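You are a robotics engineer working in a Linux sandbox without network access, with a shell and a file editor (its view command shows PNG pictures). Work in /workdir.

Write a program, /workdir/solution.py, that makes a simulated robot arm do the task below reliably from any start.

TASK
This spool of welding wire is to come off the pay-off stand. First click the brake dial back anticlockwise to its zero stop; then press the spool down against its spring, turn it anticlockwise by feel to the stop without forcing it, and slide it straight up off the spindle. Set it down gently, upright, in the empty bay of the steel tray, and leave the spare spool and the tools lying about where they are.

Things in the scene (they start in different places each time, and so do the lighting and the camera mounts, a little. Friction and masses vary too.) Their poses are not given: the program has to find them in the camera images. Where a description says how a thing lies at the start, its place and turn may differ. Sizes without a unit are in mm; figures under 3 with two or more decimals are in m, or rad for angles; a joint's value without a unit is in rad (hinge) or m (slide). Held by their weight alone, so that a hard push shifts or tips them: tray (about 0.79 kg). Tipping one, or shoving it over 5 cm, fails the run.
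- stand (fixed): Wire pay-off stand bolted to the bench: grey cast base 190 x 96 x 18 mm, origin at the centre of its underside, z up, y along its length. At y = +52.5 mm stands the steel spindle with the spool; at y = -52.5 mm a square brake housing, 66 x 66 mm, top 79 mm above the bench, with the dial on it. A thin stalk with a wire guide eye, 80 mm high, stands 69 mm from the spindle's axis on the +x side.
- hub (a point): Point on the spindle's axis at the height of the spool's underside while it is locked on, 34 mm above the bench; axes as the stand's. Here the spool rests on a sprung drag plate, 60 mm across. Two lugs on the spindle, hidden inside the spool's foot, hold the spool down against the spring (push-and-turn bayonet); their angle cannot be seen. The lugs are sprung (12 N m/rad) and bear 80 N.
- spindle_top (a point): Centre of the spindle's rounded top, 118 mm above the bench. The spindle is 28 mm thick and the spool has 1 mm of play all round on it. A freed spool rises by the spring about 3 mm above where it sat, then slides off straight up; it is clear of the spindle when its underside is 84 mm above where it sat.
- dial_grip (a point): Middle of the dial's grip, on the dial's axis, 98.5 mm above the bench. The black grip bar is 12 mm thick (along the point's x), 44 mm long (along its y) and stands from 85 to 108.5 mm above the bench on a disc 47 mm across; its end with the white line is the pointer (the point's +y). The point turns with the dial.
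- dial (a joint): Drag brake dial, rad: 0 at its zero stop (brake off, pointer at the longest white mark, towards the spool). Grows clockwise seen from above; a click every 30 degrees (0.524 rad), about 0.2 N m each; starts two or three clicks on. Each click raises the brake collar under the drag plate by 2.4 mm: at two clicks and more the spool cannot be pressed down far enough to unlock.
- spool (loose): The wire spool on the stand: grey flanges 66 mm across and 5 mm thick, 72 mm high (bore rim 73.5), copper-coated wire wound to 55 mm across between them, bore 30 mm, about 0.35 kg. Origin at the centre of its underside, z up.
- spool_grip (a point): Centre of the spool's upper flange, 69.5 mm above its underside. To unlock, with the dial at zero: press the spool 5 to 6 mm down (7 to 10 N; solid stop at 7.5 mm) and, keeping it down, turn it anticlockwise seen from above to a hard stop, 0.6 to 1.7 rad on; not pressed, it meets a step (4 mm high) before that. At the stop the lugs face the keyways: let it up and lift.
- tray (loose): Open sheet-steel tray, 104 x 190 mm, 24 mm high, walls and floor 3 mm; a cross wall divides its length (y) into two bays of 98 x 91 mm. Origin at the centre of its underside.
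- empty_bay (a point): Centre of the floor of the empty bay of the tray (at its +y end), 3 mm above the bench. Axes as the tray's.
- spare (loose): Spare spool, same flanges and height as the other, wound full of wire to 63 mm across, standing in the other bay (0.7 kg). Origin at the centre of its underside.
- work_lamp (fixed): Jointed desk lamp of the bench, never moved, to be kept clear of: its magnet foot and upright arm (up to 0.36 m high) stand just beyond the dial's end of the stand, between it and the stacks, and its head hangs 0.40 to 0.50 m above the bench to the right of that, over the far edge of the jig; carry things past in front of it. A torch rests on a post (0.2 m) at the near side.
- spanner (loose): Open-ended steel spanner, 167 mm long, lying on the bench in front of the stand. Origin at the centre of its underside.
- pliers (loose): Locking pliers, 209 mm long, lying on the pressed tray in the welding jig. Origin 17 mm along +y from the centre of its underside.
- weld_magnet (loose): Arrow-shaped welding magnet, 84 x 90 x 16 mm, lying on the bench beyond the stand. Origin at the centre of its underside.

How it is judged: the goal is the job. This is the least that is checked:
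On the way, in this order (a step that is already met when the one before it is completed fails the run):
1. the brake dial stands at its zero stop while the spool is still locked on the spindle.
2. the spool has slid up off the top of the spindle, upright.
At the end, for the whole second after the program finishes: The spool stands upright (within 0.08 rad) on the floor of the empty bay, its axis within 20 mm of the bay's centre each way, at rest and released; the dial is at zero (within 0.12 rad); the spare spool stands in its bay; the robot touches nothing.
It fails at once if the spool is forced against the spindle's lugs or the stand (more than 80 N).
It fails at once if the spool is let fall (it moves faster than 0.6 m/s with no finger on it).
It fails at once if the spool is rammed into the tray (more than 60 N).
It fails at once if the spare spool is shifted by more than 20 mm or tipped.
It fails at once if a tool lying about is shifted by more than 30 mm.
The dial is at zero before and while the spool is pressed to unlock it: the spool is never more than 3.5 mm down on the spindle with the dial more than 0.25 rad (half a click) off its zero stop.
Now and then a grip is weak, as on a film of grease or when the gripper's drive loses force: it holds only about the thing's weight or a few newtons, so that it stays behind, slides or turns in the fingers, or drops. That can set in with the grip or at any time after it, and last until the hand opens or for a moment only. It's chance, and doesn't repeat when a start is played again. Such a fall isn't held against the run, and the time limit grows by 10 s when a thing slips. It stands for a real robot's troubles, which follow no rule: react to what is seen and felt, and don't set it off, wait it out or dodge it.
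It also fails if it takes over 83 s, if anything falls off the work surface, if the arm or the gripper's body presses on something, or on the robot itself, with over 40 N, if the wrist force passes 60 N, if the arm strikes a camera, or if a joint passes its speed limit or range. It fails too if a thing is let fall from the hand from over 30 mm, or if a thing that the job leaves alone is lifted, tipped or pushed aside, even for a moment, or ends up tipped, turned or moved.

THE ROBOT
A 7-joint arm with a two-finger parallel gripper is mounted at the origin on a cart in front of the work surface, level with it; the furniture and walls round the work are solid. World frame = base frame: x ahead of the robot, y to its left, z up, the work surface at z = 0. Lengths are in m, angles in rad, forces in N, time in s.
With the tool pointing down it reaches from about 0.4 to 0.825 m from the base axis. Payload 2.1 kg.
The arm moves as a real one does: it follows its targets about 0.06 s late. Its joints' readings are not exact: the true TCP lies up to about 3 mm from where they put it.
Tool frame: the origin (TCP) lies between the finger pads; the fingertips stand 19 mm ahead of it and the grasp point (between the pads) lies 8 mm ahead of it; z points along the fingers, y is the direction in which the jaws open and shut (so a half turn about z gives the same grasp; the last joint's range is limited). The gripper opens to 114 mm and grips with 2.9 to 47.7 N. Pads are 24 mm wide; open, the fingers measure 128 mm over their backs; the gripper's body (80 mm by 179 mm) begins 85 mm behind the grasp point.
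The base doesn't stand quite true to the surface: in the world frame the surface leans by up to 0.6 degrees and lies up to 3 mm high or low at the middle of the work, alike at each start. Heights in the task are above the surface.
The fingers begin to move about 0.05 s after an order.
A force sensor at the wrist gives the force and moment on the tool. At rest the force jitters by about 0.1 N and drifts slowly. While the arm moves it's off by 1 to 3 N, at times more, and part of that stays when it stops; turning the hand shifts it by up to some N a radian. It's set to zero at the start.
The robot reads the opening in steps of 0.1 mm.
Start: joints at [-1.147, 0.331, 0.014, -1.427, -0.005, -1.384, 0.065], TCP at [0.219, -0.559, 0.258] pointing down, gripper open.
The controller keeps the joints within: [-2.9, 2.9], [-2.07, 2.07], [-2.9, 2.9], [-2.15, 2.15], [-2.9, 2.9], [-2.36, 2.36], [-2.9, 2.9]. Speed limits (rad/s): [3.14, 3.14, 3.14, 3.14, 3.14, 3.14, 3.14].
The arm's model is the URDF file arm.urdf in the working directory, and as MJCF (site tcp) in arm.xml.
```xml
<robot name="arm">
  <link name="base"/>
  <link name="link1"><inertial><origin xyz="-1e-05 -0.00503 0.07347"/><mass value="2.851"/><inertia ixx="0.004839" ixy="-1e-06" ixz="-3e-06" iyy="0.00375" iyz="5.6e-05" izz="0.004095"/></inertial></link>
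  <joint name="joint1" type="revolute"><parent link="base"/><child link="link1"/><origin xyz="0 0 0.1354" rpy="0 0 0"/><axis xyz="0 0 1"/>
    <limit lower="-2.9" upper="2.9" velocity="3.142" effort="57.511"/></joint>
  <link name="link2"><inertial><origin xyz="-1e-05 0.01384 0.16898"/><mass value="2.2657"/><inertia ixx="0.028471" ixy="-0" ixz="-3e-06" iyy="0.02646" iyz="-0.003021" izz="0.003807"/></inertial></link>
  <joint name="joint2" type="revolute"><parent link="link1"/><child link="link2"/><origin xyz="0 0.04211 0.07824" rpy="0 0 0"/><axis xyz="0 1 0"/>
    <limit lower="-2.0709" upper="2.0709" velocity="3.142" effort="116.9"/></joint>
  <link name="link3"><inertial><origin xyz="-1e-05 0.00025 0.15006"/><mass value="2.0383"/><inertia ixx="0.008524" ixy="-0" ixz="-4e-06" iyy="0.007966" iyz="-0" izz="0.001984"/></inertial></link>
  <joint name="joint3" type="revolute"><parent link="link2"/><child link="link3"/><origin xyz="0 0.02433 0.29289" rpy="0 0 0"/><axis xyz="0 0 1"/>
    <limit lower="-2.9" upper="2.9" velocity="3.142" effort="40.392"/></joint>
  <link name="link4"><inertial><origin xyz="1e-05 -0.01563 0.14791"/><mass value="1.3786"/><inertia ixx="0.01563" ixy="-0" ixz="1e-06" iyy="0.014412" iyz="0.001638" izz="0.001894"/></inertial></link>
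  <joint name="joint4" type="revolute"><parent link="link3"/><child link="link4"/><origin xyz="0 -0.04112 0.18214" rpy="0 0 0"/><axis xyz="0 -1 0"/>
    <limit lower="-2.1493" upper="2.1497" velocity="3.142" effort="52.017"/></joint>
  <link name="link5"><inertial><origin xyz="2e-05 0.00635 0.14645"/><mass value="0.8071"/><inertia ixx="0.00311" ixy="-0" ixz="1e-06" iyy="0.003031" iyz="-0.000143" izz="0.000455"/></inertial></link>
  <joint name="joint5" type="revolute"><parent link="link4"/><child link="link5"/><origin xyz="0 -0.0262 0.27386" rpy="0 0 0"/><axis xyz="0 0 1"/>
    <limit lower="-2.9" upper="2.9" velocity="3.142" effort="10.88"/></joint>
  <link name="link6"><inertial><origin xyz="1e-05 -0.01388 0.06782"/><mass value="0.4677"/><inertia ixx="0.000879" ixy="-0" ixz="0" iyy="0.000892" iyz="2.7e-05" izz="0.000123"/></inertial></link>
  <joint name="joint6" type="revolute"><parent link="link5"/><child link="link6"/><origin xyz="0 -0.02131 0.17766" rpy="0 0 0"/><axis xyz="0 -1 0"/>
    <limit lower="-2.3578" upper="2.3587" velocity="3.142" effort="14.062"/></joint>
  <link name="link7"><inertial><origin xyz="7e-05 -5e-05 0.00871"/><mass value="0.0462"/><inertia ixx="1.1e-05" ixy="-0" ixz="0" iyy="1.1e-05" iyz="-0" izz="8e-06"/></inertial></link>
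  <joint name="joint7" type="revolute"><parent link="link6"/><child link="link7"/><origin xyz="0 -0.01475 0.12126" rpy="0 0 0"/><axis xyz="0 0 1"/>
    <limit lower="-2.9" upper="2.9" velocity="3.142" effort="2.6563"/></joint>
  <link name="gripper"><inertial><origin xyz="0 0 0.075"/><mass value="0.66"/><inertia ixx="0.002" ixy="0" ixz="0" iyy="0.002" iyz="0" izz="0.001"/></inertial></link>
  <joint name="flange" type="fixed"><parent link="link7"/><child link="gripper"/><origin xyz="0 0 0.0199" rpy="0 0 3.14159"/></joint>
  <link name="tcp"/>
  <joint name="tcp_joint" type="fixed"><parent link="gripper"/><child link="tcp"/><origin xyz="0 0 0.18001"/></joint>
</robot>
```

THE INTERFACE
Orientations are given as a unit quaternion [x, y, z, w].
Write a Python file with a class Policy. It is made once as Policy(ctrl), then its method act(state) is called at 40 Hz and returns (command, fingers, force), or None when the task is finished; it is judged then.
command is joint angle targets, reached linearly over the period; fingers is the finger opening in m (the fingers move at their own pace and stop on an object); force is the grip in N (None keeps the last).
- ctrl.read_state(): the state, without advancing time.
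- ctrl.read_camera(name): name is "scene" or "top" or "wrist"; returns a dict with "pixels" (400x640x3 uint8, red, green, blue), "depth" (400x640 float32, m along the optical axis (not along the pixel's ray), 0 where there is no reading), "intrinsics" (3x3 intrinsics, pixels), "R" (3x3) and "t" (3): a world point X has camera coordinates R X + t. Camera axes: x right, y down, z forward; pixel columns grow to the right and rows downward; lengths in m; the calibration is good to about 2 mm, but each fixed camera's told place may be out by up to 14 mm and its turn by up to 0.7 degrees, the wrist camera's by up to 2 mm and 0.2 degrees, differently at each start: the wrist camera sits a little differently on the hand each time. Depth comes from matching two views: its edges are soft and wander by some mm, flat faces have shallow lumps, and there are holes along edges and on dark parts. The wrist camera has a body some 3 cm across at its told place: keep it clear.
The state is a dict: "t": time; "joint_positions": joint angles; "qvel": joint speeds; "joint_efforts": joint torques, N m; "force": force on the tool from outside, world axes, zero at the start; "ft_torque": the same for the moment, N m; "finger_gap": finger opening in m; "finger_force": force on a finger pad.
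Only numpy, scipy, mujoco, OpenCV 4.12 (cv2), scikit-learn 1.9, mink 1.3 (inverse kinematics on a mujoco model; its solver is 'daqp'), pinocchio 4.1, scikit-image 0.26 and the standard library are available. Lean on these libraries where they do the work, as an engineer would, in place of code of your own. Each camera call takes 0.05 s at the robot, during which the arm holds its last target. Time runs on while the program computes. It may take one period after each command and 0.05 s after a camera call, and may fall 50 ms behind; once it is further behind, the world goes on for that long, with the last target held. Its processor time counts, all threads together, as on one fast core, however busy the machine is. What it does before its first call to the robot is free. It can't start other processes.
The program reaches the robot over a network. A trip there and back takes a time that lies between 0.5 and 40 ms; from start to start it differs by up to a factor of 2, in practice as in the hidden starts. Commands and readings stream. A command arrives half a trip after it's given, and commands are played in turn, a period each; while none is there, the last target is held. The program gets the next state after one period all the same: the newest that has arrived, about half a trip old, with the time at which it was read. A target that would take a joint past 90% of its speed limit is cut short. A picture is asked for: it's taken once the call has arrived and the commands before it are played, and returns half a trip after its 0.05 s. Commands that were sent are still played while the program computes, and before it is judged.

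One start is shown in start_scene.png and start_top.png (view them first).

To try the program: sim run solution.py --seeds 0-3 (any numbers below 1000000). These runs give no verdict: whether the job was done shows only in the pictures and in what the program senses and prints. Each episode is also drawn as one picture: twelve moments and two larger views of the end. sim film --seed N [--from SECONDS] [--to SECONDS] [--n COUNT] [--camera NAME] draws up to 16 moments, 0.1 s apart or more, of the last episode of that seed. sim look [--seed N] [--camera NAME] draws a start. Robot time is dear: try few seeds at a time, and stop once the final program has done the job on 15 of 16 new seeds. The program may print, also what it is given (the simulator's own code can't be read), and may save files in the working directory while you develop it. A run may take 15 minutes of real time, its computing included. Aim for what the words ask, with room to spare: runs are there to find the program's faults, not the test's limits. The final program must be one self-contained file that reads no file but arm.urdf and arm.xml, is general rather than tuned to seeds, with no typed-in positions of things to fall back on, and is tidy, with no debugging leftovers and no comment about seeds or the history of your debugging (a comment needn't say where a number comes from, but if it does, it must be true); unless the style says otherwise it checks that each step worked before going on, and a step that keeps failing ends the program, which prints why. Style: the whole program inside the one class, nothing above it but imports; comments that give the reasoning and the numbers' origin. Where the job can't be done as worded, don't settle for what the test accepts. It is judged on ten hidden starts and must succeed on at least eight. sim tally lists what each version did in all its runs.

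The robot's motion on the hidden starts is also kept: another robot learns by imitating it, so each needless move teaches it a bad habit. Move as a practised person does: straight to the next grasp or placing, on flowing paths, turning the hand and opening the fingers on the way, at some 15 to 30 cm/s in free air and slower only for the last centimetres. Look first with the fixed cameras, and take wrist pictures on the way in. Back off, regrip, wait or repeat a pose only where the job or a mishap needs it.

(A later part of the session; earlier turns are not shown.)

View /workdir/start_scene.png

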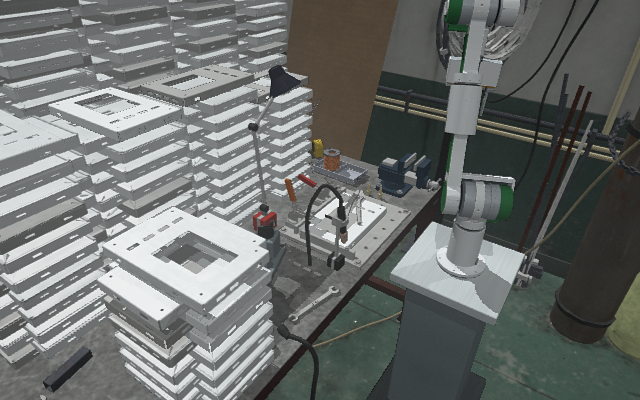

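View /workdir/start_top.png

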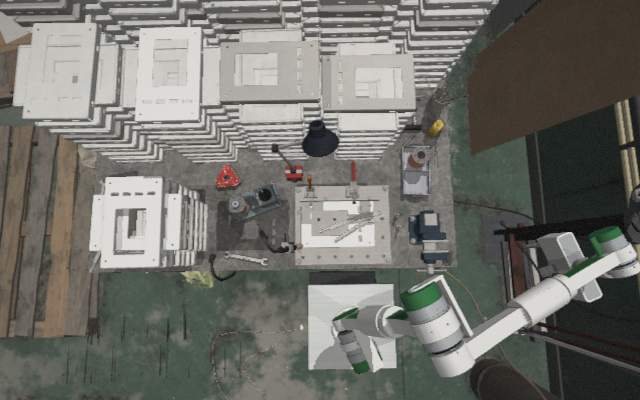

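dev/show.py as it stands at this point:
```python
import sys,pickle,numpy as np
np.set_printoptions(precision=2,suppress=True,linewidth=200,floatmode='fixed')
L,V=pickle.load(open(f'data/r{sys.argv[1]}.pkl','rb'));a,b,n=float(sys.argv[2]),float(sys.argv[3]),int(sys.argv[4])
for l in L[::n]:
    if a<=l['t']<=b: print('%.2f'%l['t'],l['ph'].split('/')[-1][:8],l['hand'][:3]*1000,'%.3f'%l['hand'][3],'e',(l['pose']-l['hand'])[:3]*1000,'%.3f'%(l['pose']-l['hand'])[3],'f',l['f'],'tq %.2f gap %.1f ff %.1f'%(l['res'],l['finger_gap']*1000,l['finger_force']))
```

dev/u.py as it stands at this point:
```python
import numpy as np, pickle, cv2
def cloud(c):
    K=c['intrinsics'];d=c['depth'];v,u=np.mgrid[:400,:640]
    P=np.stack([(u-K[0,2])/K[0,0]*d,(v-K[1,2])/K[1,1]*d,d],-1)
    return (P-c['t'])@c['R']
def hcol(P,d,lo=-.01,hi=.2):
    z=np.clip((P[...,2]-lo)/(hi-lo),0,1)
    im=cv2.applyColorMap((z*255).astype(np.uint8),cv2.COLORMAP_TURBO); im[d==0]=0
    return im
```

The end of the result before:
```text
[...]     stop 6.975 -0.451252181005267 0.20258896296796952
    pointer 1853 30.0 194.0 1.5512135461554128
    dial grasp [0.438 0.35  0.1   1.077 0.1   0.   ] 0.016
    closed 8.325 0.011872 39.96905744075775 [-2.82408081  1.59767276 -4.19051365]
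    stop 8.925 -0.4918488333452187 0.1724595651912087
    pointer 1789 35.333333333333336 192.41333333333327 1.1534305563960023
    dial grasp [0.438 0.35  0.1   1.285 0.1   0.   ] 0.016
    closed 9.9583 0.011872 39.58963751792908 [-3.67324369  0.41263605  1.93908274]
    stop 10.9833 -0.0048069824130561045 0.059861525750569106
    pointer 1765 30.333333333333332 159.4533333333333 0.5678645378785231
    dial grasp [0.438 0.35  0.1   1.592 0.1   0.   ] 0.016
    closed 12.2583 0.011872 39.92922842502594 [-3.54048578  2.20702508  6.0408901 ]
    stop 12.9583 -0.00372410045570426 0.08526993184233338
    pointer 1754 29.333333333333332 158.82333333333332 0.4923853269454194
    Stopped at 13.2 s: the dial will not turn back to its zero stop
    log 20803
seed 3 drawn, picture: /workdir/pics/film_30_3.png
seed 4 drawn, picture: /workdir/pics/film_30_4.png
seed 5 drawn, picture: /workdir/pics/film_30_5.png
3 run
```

```bash
cd /workdir; python dev/show.py 20803 5.8 7.1 1;echo; python dev/show.py 85172 5.3 6.6 1; cat > dev/pv2.py <<'E'
import sys,pickle,numpy as np,cv2
sys.path.insert(0,'.');sys.path.insert(0,'dev')
from u import *
rows=[]
for k,dial in (('20803',(.4382,.3503,.1067)),('34365',(.45,.2508,.1076)),('47088',(.4078,.3106,.105))):
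  L,V=pickle.load(open(f'data/r{k}.pkl','rb'));r=[]
  for n,t,c in V[1:4]:
    P=cloud(c);o=P-dial;on=(abs(o[...,2])<.005)&(np.hypot(o[...,0],o[...,1])<.024);g=c['pixels'].mean(2)
    w=on&(g>(np.median(g[on])+np.percentile(g[on],99))/2)
    im=c['pixels'][...,::-1].copy();im2=im.copy();im2[on]=(255,0,0);im2[w]=(0,0,255)
    i,j=np.argwhere(on).mean(0).astype(int)
    r.append(cv2.resize(np.hstack([x[i-60:i+60,j-40:j+40] for x in (im,im2)]),None,fx=4,fy=4,interpolation=0))
  rows.append(np.hstack(r))
cv2.imwrite('pics/b.png',np.vstack(rows))
E
python dev/pv2.py
```

View /workdir/pics/b.png

```text
5.80 follow [438.70 349.82 102.12] 0.933 e [-0.50  0.48 -1.59] 0.001 f [0.00 0.00 0.00] tq 0.00 gap 36.0 ff 0.0
5.83 follow [438.69 349.79 101.39] 0.933 e [-0.49  0.51 -1.00] 0.001 f [0.00 0.00 0.00] tq 0.00 gap 36.0 ff 0.0
5.85 close_on [438.70 349.74 100.88] 0.933 e [-0.50  0.56 -0.50] 0.001 f [0.00 0.00 0.00] tq 0.00 gap 36.0 ff 0.0
5.88 close_on [438.74 349.68 100.60] 0.933 e [-0.54  0.62 -0.22] 0.001 f [0.00 0.00 0.00] tq 0.00 gap 36.0 ff 0.0
5.90 close_on [438.72 349.73 100.49] 0.933 e [-0.52  0.57 -0.11] 0.001 f [0.00 0.00 0.00] tq 0.00 gap 36.0 ff 0.0
5.92 close_on [438.70 349.83 100.50] 0.933 e [-0.50  0.47 -0.11] 0.001 f [0.00 0.00 0.00] tq 0.00 gap 35.1 ff 0.0
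5.95 close_on [438.70 349.92 100.52] 0.934 e [-0.50  0.38 -0.14] 0.001 f [-0.01  0.04  0.10] tq 0.00 gap 33.0 ff 0.0
5.97 close_on [438.66 349.95 100.50] 0.934 e [-0.46  0.35 -0.12] 0.001 f [0.17 0.03 0.03] tq -0.01 gap 30.6 ff 0.0
6.00 close_on [438.61 349.96 100.49] 0.934 e [-0.41  0.34 -0.10] 0.001 f [-0.05 -0.14  0.06] tq -0.00 gap 27.7 ff 0.0
6.03 close_on [438.61 350.01 100.50] 0.934 e [-0.41  0.29 -0.12] 0.000 f [-0.09  0.13  0.07] tq 0.00 gap 24.5 ff 0.0
6.05 close_on [438.36 350.21 100.50] 0.933 e [-0.16  0.09 -0.12] 0.001 f [ 0.96 -0.25  0.95] tq 0.05 gap 21.4 ff 2.1
6.08 close_on [437.08 350.97 100.44] 0.922 e [ 1.04 -0.61 -0.06] 0.013 f [-3.01  2.02  2.06] tq 0.29 gap 18.1 ff 1.9
6.10 close_on [435.82 352.01 100.45] 0.925 e [ 2.19 -1.56 -0.07] 0.009 f [-3.35  2.70  1.40] tq 0.23 gap 14.8 ff 2.4
6.12 close_on [435.28 352.63 100.44] 0.926 e [ 2.73 -2.18 -0.06] 0.008 f [-0.97  0.66  0.90] tq 0.30 gap 12.1 ff 38.6
6.15 close_on [435.26 352.58 100.42] 0.928 e [ 2.71 -2.11 -0.03] 0.006 f [-1.87  1.38  3.20] tq 0.13 gap 12.0 ff 39.5
6.17 close_on [435.30 352.58 100.40] 0.924 e [ 2.61 -2.06 -0.01] 0.010 f [-2.35  2.05  1.50] tq 0.44 gap 12.0 ff 39.6
6.20 turn_to_ [435.29 352.56 100.39] 0.929 e [ 2.57 -2.00 -0.00] 0.008 f [-1.99  1.63  2.55] tq 0.24 gap 11.9 ff 39.5
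6.22 turn_to_ [435.27 352.60 100.43] 0.931 e [ 2.60 -2.04 -0.04] 0.010 f [-0.57  0.53 -0.89] tq 0.20 gap 12.0 ff 39.5
6.25 turn_to_ [435.27 352.58 100.45] 0.933 e [ 2.59 -1.99 -0.06] 0.017 f [-0.66  1.99  0.70] tq 0.23 gap 12.0 ff 39.5
6.28 turn_to_ [435.27 352.57 100.46] 0.936 e [ 2.55 -1.92 -0.08] 0.024 f [-1.53  2.41 -0.11] tq 0.26 gap 12.0 ff 39.5
6.30 turn_to_ [435.26 352.59 100.47] 0.943 e [ 2.53 -1.92 -0.09] 0.029 f [-1.98  1.31 -1.25] tq 0.23 gap 12.0 ff 39.5
6.33 turn_to_ [435.21 352.58 100.45] 0.951 e [ 2.46 -1.86 -0.07] 0.036 f [-3.55  1.46  2.15] tq 0.23 gap 12.0 ff 39.4
6.35 turn_to_ [435.19 352.58 100.47] 0.960 e [ 2.41 -1.81 -0.08] 0.044 f [-2.57  2.01  3.29] tq 0.26 gap 12.0 ff 39.5
6.38 turn_to_ [435.17 352.61 100.45] 0.973 e [ 2.35 -1.76 -0.07] 0.051 f [-2.87  2.51  3.49] tq 0.24 gap 12.0 ff 39.5
6.40 turn_to_ [435.15 352.64 100.42] 0.989 e [ 2.29 -1.74 -0.04] 0.058 f [-2.73  2.15  2.21] tq 0.22 gap 11.9 ff 39.5
6.42 turn_to_ [435.13 352.67 100.38] 1.007 e [ 2.26 -1.67  0.00] 0.065 f [-1.93  3.10  6.08] tq 0.23 gap 11.9 ff 39.5
6.45 turn_to_ [435.04 352.68 100.37] 1.027 e [ 2.25 -1.59  0.02] 0.069 f [-3.10  2.90 10.66] tq 0.22 gap 11.9 ff 39.4
6.47 turn_to_ [435.02 352.74 100.37] 1.050 e [ 2.20 -1.58  0.01] 0.071 f [-2.46  2.53  7.60] tq 0.19 gap 11.9 ff 39.5
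6.50 turn_to_ [434.94 352.76 100.41] 1.074 e [ 2.21 -1.56 -0.02] 0.072 f [-2.62  1.27  3.06] tq 0.17 gap 11.9 ff 39.6
6.53 turn_to_ [434.85 352.78 100.40] 1.100 e [ 2.22 -1.55 -0.02] 0.072 f [-3.03  1.52  6.16] tq 0.14 gap 11.9 ff 39.7
6.55 turn_to_ [434.78 352.82 100.40] 1.125 e [ 2.18 -1.53 -0.02] 0.072 f [-3.36  1.91  8.29] tq 0.11 gap 11.9 ff 39.7
6.58 turn_to_ [434.72 352.86 100.40] 1.151 e [ 2.16 -1.51 -0.02] 0.071 f [-2.89  1.94  8.87] tq 0.08 gap 11.9 ff 39.7
6.60 turn_to_ [434.66 352.90 100.40] 1.177 e [ 2.12 -1.48 -0.02] 0.070 f [-3.14  2.21  6.93] tq 0.07 gap 11.9 ff 39.7
6.62 turn_to_ [434.59 352.95 100.44] 1.209 e [ 2.11 -1.48 -0.06] 0.063 f [-2.96  2.00  6.03] tq 0.07 gap 11.9 ff 39.7
6.65 turn_to_ [434.50 352.95 100.43] 1.235 e [ 2.13 -1.43 -0.05] 0.062 f [-2.60  1.68  6.43] tq 0.05 gap 11.9 ff 39.8
6.67 turn_to_ [434.42 352.97 100.42] 1.261 e [ 2.13 -1.43 -0.04] 0.061 f [-3.25  0.80  5.69] tq -0.02 gap 11.9 ff 39.8
6.70 turn_to_ [434.36 353.00 100.42] 1.286 e [ 2.09 -1.38 -0.04] 0.061 f [-3.13  2.60 10.28] tq -0.03 gap 11.9 ff 39.8
6.72 turn_to_ [434.31 353.05 100.41] 1.311 e [ 2.05 -1.39 -0.02] 0.060 f [-3.13  1.38  7.71] tq -0.04 gap 11.9 ff 39.8
6.75 turn_to_ [434.22 353.05 100.43] 1.335 e [ 2.05 -1.37 -0.05] 0.062 f [-3.20  0.98  9.68] tq 0.05 gap 11.9 ff 39.8
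6.78 turn_to_ [434.16 353.09 100.45] 1.348 e [ 2.00 -1.36 -0.06] 0.074 f [-3.52  1.63  8.47] tq 0.18 gap 11.9 ff 39.9
6.80 turn_to_ [434.09 353.13 100.45] 1.371 e [ 1.97 -1.35 -0.06] 0.076 f [-3.42  1.38  6.16] tq 0.29 gap 11.9 ff 39.8
6.83 turn_to_ [434.03 353.15 100.44] 1.395 e [ 1.94 -1.33 -0.06] 0.077 f [-3.20  1.58  5.95] tq 0.31 gap 11.9 ff 39.8
6.85 turn_to_ [433.95 353.18 100.44] 1.419 e [ 1.95 -1.30 -0.06] 0.078 f [-2.39  2.21  5.99] tq 0.38 gap 11.9 ff 39.9
6.88 turn_to_ [433.88 353.21 100.43] 1.442 e [ 1.95 -1.25 -0.05] -0.010 f [-2.62  2.58  6.57] tq 0.46 gap 11.9 ff 39.9
6.90 turn_to_ [433.83 353.19 100.48] 1.466 e [ 1.95 -1.21 -0.09] -0.035 f [-2.19  1.16  3.67] tq 0.05 gap 11.9 ff 39.8
6.92 turn_to_ [433.80 353.20 100.44] 1.460 e [ 1.88 -1.18 -0.05] -0.028 f [-3.55  1.21  9.65] tq 0.03 gap 11.9 ff 39.8
6.95 turn_to_ [433.84 353.16 100.46] 1.441 e [ 1.74 -1.07 -0.07] -0.009 f [-3.30  2.45  9.67] tq 0.29 gap 11.9 ff 39.9
6.97 open_to [433.85 353.18 100.45] 1.438 e [ 1.73 -1.09 -0.07] -0.006 f [-1.60  2.48  8.49] tq 0.20 gap 11.9 ff 39.8
7.00 open_to [433.85 353.20 100.44] 1.436 e [ 1.72 -1.11 -0.05] -0.004 f [-1.40  1.50  8.24] tq 0.15 gap 11.9 ff 39.8
7.03 open_to [433.88 353.19 100.43] 1.434 e [ 1.69 -1.09 -0.05] -0.002 f [-1.11  2.04  6.74] tq 0.19 gap 11.9 ff 39.8
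7.05 open_to [433.86 353.13 100.33] 1.435 e [ 1.71 -1.03  0.05] -0.003 f [-2.24  1.14  1.40] tq 0.03 gap 12.8 ff 0.5
7.08 open_to [434.17 353.12  99.77] 1.437 e [ 1.40 -1.02  0.61] -0.005 f [-0.91 -0.59 -0.51] tq -0.01 gap 14.8 ff 0.0
7.10 open_to [435.18 353.77  99.49] 1.437 e [ 0.39 -1.67  0.89] -0.006 f [-0.74 -0.28 -0.83] tq 0.00 gap 17.4 ff 0.0

5.31 close_on [462.67 245.68 102.97] 0.193 e [-0.57  1.02 -0.18] 0.002 f [0.00 0.00 0.00] tq 0.00 gap 36.0 ff 0.0
5.33 close_on [462.78 245.54 102.94] 0.193 e [-0.68  1.16 -0.15] 0.003 f [0.00 0.00 0.00] tq 0.00 gap 35.5 ff 0.0
5.36 close_on [462.92 245.41 102.97] 0.192 e [-0.82  1.29 -0.18] 0.003 f [-0.02  0.18  0.34] tq -0.00 gap 33.8 ff 0.0
5.38 close_on [463.03 245.26 102.97] 0.192 e [-0.93  1.44 -0.18] 0.003 f [0.20 0.23 0.18] tq 0.00 gap 31.5 ff 0.0
5.41 close_on [463.08 245.09 102.95] 0.192 e [-0.98  1.61 -0.16] 0.004 f [-0.13  0.33 -0.16] tq -0.00 gap 28.7 ff 0.0
5.43 close_on [463.14 244.96 102.98] 0.192 e [-1.04  1.74 -0.19] 0.003 f [ 0.16 -0.24 -0.05] tq 0.00 gap 25.6 ff 0.0
5.46 close_on [463.09 245.19 102.98] 0.192 e [-0.99  1.51 -0.19] 0.003 f [-0.10 -0.29  0.19] tq 0.01 gap 22.4 ff 0.2
5.48 close_on [462.84 246.58 102.72] 0.191 e [-0.75  0.16  0.07] 0.004 f [-0.68  2.22 -0.67] tq 0.02 gap 19.3 ff 2.2
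5.51 close_on [462.52 248.19 102.53] 0.193 e [-0.42 -1.36  0.26] 0.002 f [ 0.21  3.34 -2.45] tq -0.00 gap 15.9 ff 1.8
5.53 close_on [462.19 249.45 102.52] 0.196 e [ 0.00 -2.62  0.27] -0.001 f [ 3.55 -0.27 -8.10] tq 0.09 gap 13.0 ff 37.4
5.56 close_on [462.20 249.44 102.47] 0.198 e [ 0.03 -2.61  0.32] -0.003 f [ 2.14  0.43 -4.29] tq -0.04 gap 13.0 ff 38.8
5.58 close_on [462.21 249.35 102.44] 0.196 e [ 0.04 -2.44  0.35] -0.001 f [ 0.71  2.91 -1.37] tq -0.04 gap 13.0 ff 38.9
5.61 turn_to_ [462.21 249.35 102.43] 0.196 e [ 0.06 -2.36  0.36] 0.002 f [0.84 3.11 0.06] tq -0.00 gap 13.0 ff 39.0
5.63 turn_to_ [462.17 249.42 102.46] 0.197 e [ 0.14 -2.41  0.33] 0.005 f [ 1.98  1.10 -2.74] tq -0.01 gap 13.0 ff 39.0
5.66 turn_to_ [462.18 249.43 102.45] 0.199 e [ 0.17 -2.41  0.34] 0.012 f [ 2.39  0.84 -3.11] tq -0.02 gap 13.0 ff 38.9
5.68 turn_to_ [462.19 249.39 102.45] 0.200 e [ 0.21 -2.32  0.34] 0.021 f [ 1.95  2.19 -1.88] tq 0.02 gap 13.0 ff 39.0
5.71 turn_to_ [462.20 249.40 102.44] 0.203 e [ 0.23 -2.28  0.35] 0.030 f [ 1.67  1.93 -1.80] tq 0.06 gap 13.0 ff 39.0
5.73 turn_to_ [462.21 249.42 102.42] 0.211 e [ 0.27 -2.26  0.37] 0.037 f [ 2.14  2.03 -0.39] tq 0.07 gap 13.0 ff 39.0
5.76 turn_to_ [462.21 249.45 102.39] 0.220 e [ 0.30 -2.26  0.40] 0.045 f [1.63 1.43 0.22] tq 0.12 gap 13.0 ff 39.0
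5.78 turn_to_ [462.24 249.51 102.36] 0.231 e [ 0.27 -2.32  0.43] 0.055 f [0.33 1.45 1.44] tq 0.19 gap 13.0 ff 39.0
5.81 turn_to_ [462.23 249.53 102.36] 0.244 e [ 0.29 -2.27  0.43] 0.064 f [0.15 2.85 3.77] tq 0.23 gap 13.0 ff 39.1
5.83 turn_to_ [462.23 249.57 102.36] 0.261 e [ 0.29 -2.29  0.43] 0.071 f [-0.01  1.98  2.90] tq 0.22 gap 13.0 ff 39.2
5.86 turn_to_ [462.19 249.59 102.37] 0.281 e [ 0.33 -2.29  0.42] 0.077 f [0.22 1.94 3.54] tq 0.21 gap 13.0 ff 39.2
5.88 turn_to_ [462.18 249.65 102.35] 0.302 e [ 0.33 -2.34  0.44] 0.081 f [-0.30  1.69  4.39] tq 0.24 gap 13.0 ff 39.1
5.91 turn_to_ [462.12 249.67 102.38] 0.326 e [ 0.39 -2.36  0.41] 0.082 f [-0.85  0.86  2.92] tq 0.20 gap 13.0 ff 39.1
5.93 turn_to_ [462.09 249.71 102.38] 0.352 e [ 0.42 -2.35  0.41] 0.081 f [-0.23  2.47  5.45] tq 0.14 gap 13.0 ff 39.3
5.96 turn_to_ [462.06 249.73 102.37] 0.377 e [ 0.45 -2.29  0.42] 0.081 f [0.07 2.98 6.97] tq 0.13 gap 13.0 ff 39.4
5.98 turn_to_ [462.03 249.79 102.38] 0.402 e [ 0.47 -2.31  0.41] 0.081 f [-0.36  2.44  4.89] tq 0.11 gap 13.0 ff 39.3
6.01 turn_to_ [461.98 249.82 102.38] 0.428 e [ 0.50 -2.25  0.41] 0.080 f [-0.84  3.14  7.34] tq 0.09 gap 13.0 ff 39.4
6.03 turn_to_ [461.97 249.88 102.38] 0.454 e [ 0.51 -2.26  0.41] 0.079 f [-0.41  2.52  5.05] tq 0.05 gap 13.0 ff 39.4
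6.06 turn_to_ [461.93 249.92 102.39] 0.479 e [ 0.54 -2.28  0.40] 0.078 f [-0.48  1.70  2.89] tq 0.01 gap 13.0 ff 39.3
6.08 turn_to_ [461.87 249.94 102.40] 0.505 e [ 0.58 -2.26  0.39] 0.078 f [-0.85  2.27  4.03] tq -0.02 gap 13.0 ff 39.4
6.11 turn_to_ [461.83 249.99 102.41] 0.533 e [ 0.61 -2.28  0.38] 0.075 f [-0.81  2.10  5.02] tq -0.02 gap 13.0 ff 39.5
6.13 turn_to_ [461.77 250.01 102.40] 0.565 e [ 0.62 -2.25  0.39] 0.068 f [-2.19  1.95  7.37] tq -0.17 gap 13.0 ff 39.6
6.16 turn_to_ [461.75 250.08 102.41] 0.589 e [ 0.61 -2.28  0.38] 0.069 f [-1.12  2.03  4.66] tq -0.06 gap 13.0 ff 39.5
6.18 turn_to_ [461.69 250.11 102.44] 0.615 e [ 0.67 -2.31  0.35] 0.068 f [-1.50  0.84  2.59] tq -0.09 gap 13.0 ff 39.4
6.21 turn_to_ [461.63 250.15 102.47] 0.640 e [ 0.72 -2.34  0.32] 0.068 f [-1.52  0.68  1.84] tq -0.11 gap 13.0 ff 39.4
6.23 turn_to_ [461.59 250.15 102.43] 0.665 e [ 0.72 -2.32  0.36] 0.067 f [-2.09  1.38  6.23] tq -0.15 gap 13.0 ff 39.7
6.26 turn_to_ [461.58 250.22 102.41] 0.688 e [ 0.70 -2.36  0.38] 0.070 f [-1.49  1.73  5.04] tq -0.04 gap 13.0 ff 39.4
6.28 turn_to_ [461.52 250.25 102.44] 0.702 e [ 0.73 -2.35  0.35] 0.081 f [-1.53  1.77  4.22] tq 0.15 gap 13.0 ff 39.3
6.31 turn_to_ [461.48 250.31 102.45] 0.726 e [ 0.74 -2.39  0.34] 0.081 f [-1.56  1.69  4.28] tq 0.14 gap 13.0 ff 39.2
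6.33 turn_to_ [461.43 250.38 102.47] 0.749 e [ 0.78 -2.44  0.32] 0.084 f [-1.32  1.63  4.86] tq 0.24 gap 12.9 ff 39.1
6.36 turn_to_ [461.38 250.46 102.48] 0.772 e [ 0.82 -2.50  0.31] 0.086 f [-0.88  1.71  4.44] tq 0.35 gap 12.9 ff 39.1
6.38 turn_to_ [461.34 250.54 102.48] 0.795 e [ 0.86 -2.57  0.31] -0.010 f [-0.69  1.46  4.30] tq 0.46 gap 13.0 ff 39.2
6.41 turn_to_ [461.28 250.62 102.49] 0.816 e [ 0.91 -2.65  0.30] -0.031 f [-0.23  1.51  3.38] tq 0.45 gap 13.0 ff 39.4
6.43 turn_to_ [461.25 250.57 102.51] 0.811 e [ 0.95 -2.59  0.28] -0.026 f [ 0.52  1.71 -0.01] tq 0.36 gap 12.9 ff 39.0
6.46 turn_to_ [461.27 250.51 102.52] 0.798 e [ 0.94 -2.49  0.27] -0.014 f [0.50 2.20 3.04] tq 0.32 gap 12.9 ff 39.0
6.48 open_to [461.27 250.47 102.52] 0.791 e [ 0.94 -2.45  0.27] -0.006 f [0.85 2.54 2.33] tq 0.24 gap 12.9 ff 38.9
6.51 open_to [461.27 250.44 102.53] 0.787 e [ 0.94 -2.42  0.26] -0.002 f [0.72 2.94 1.92] tq 0.21 gap 12.9 ff 38.9
6.53 open_to [461.26 250.44 102.54] 0.786 e [ 0.95 -2.42  0.25] -0.001 f [1.50 2.89 1.37] tq 0.19 gap 12.9 ff 38.9
6.56 open_to [461.34 250.37 102.55] 0.787 e [ 0.88 -2.35  0.24] -0.002 f [ 1.36  2.64 -1.51] tq 0.14 gap 13.6 ff 14.2
6.58 open_to [461.04 249.70 102.53] 0.790 e [ 1.17 -1.68  0.26] -0.006 f [0.73 2.35 0.24] tq -0.03 gap 15.1 ff 0.5
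```

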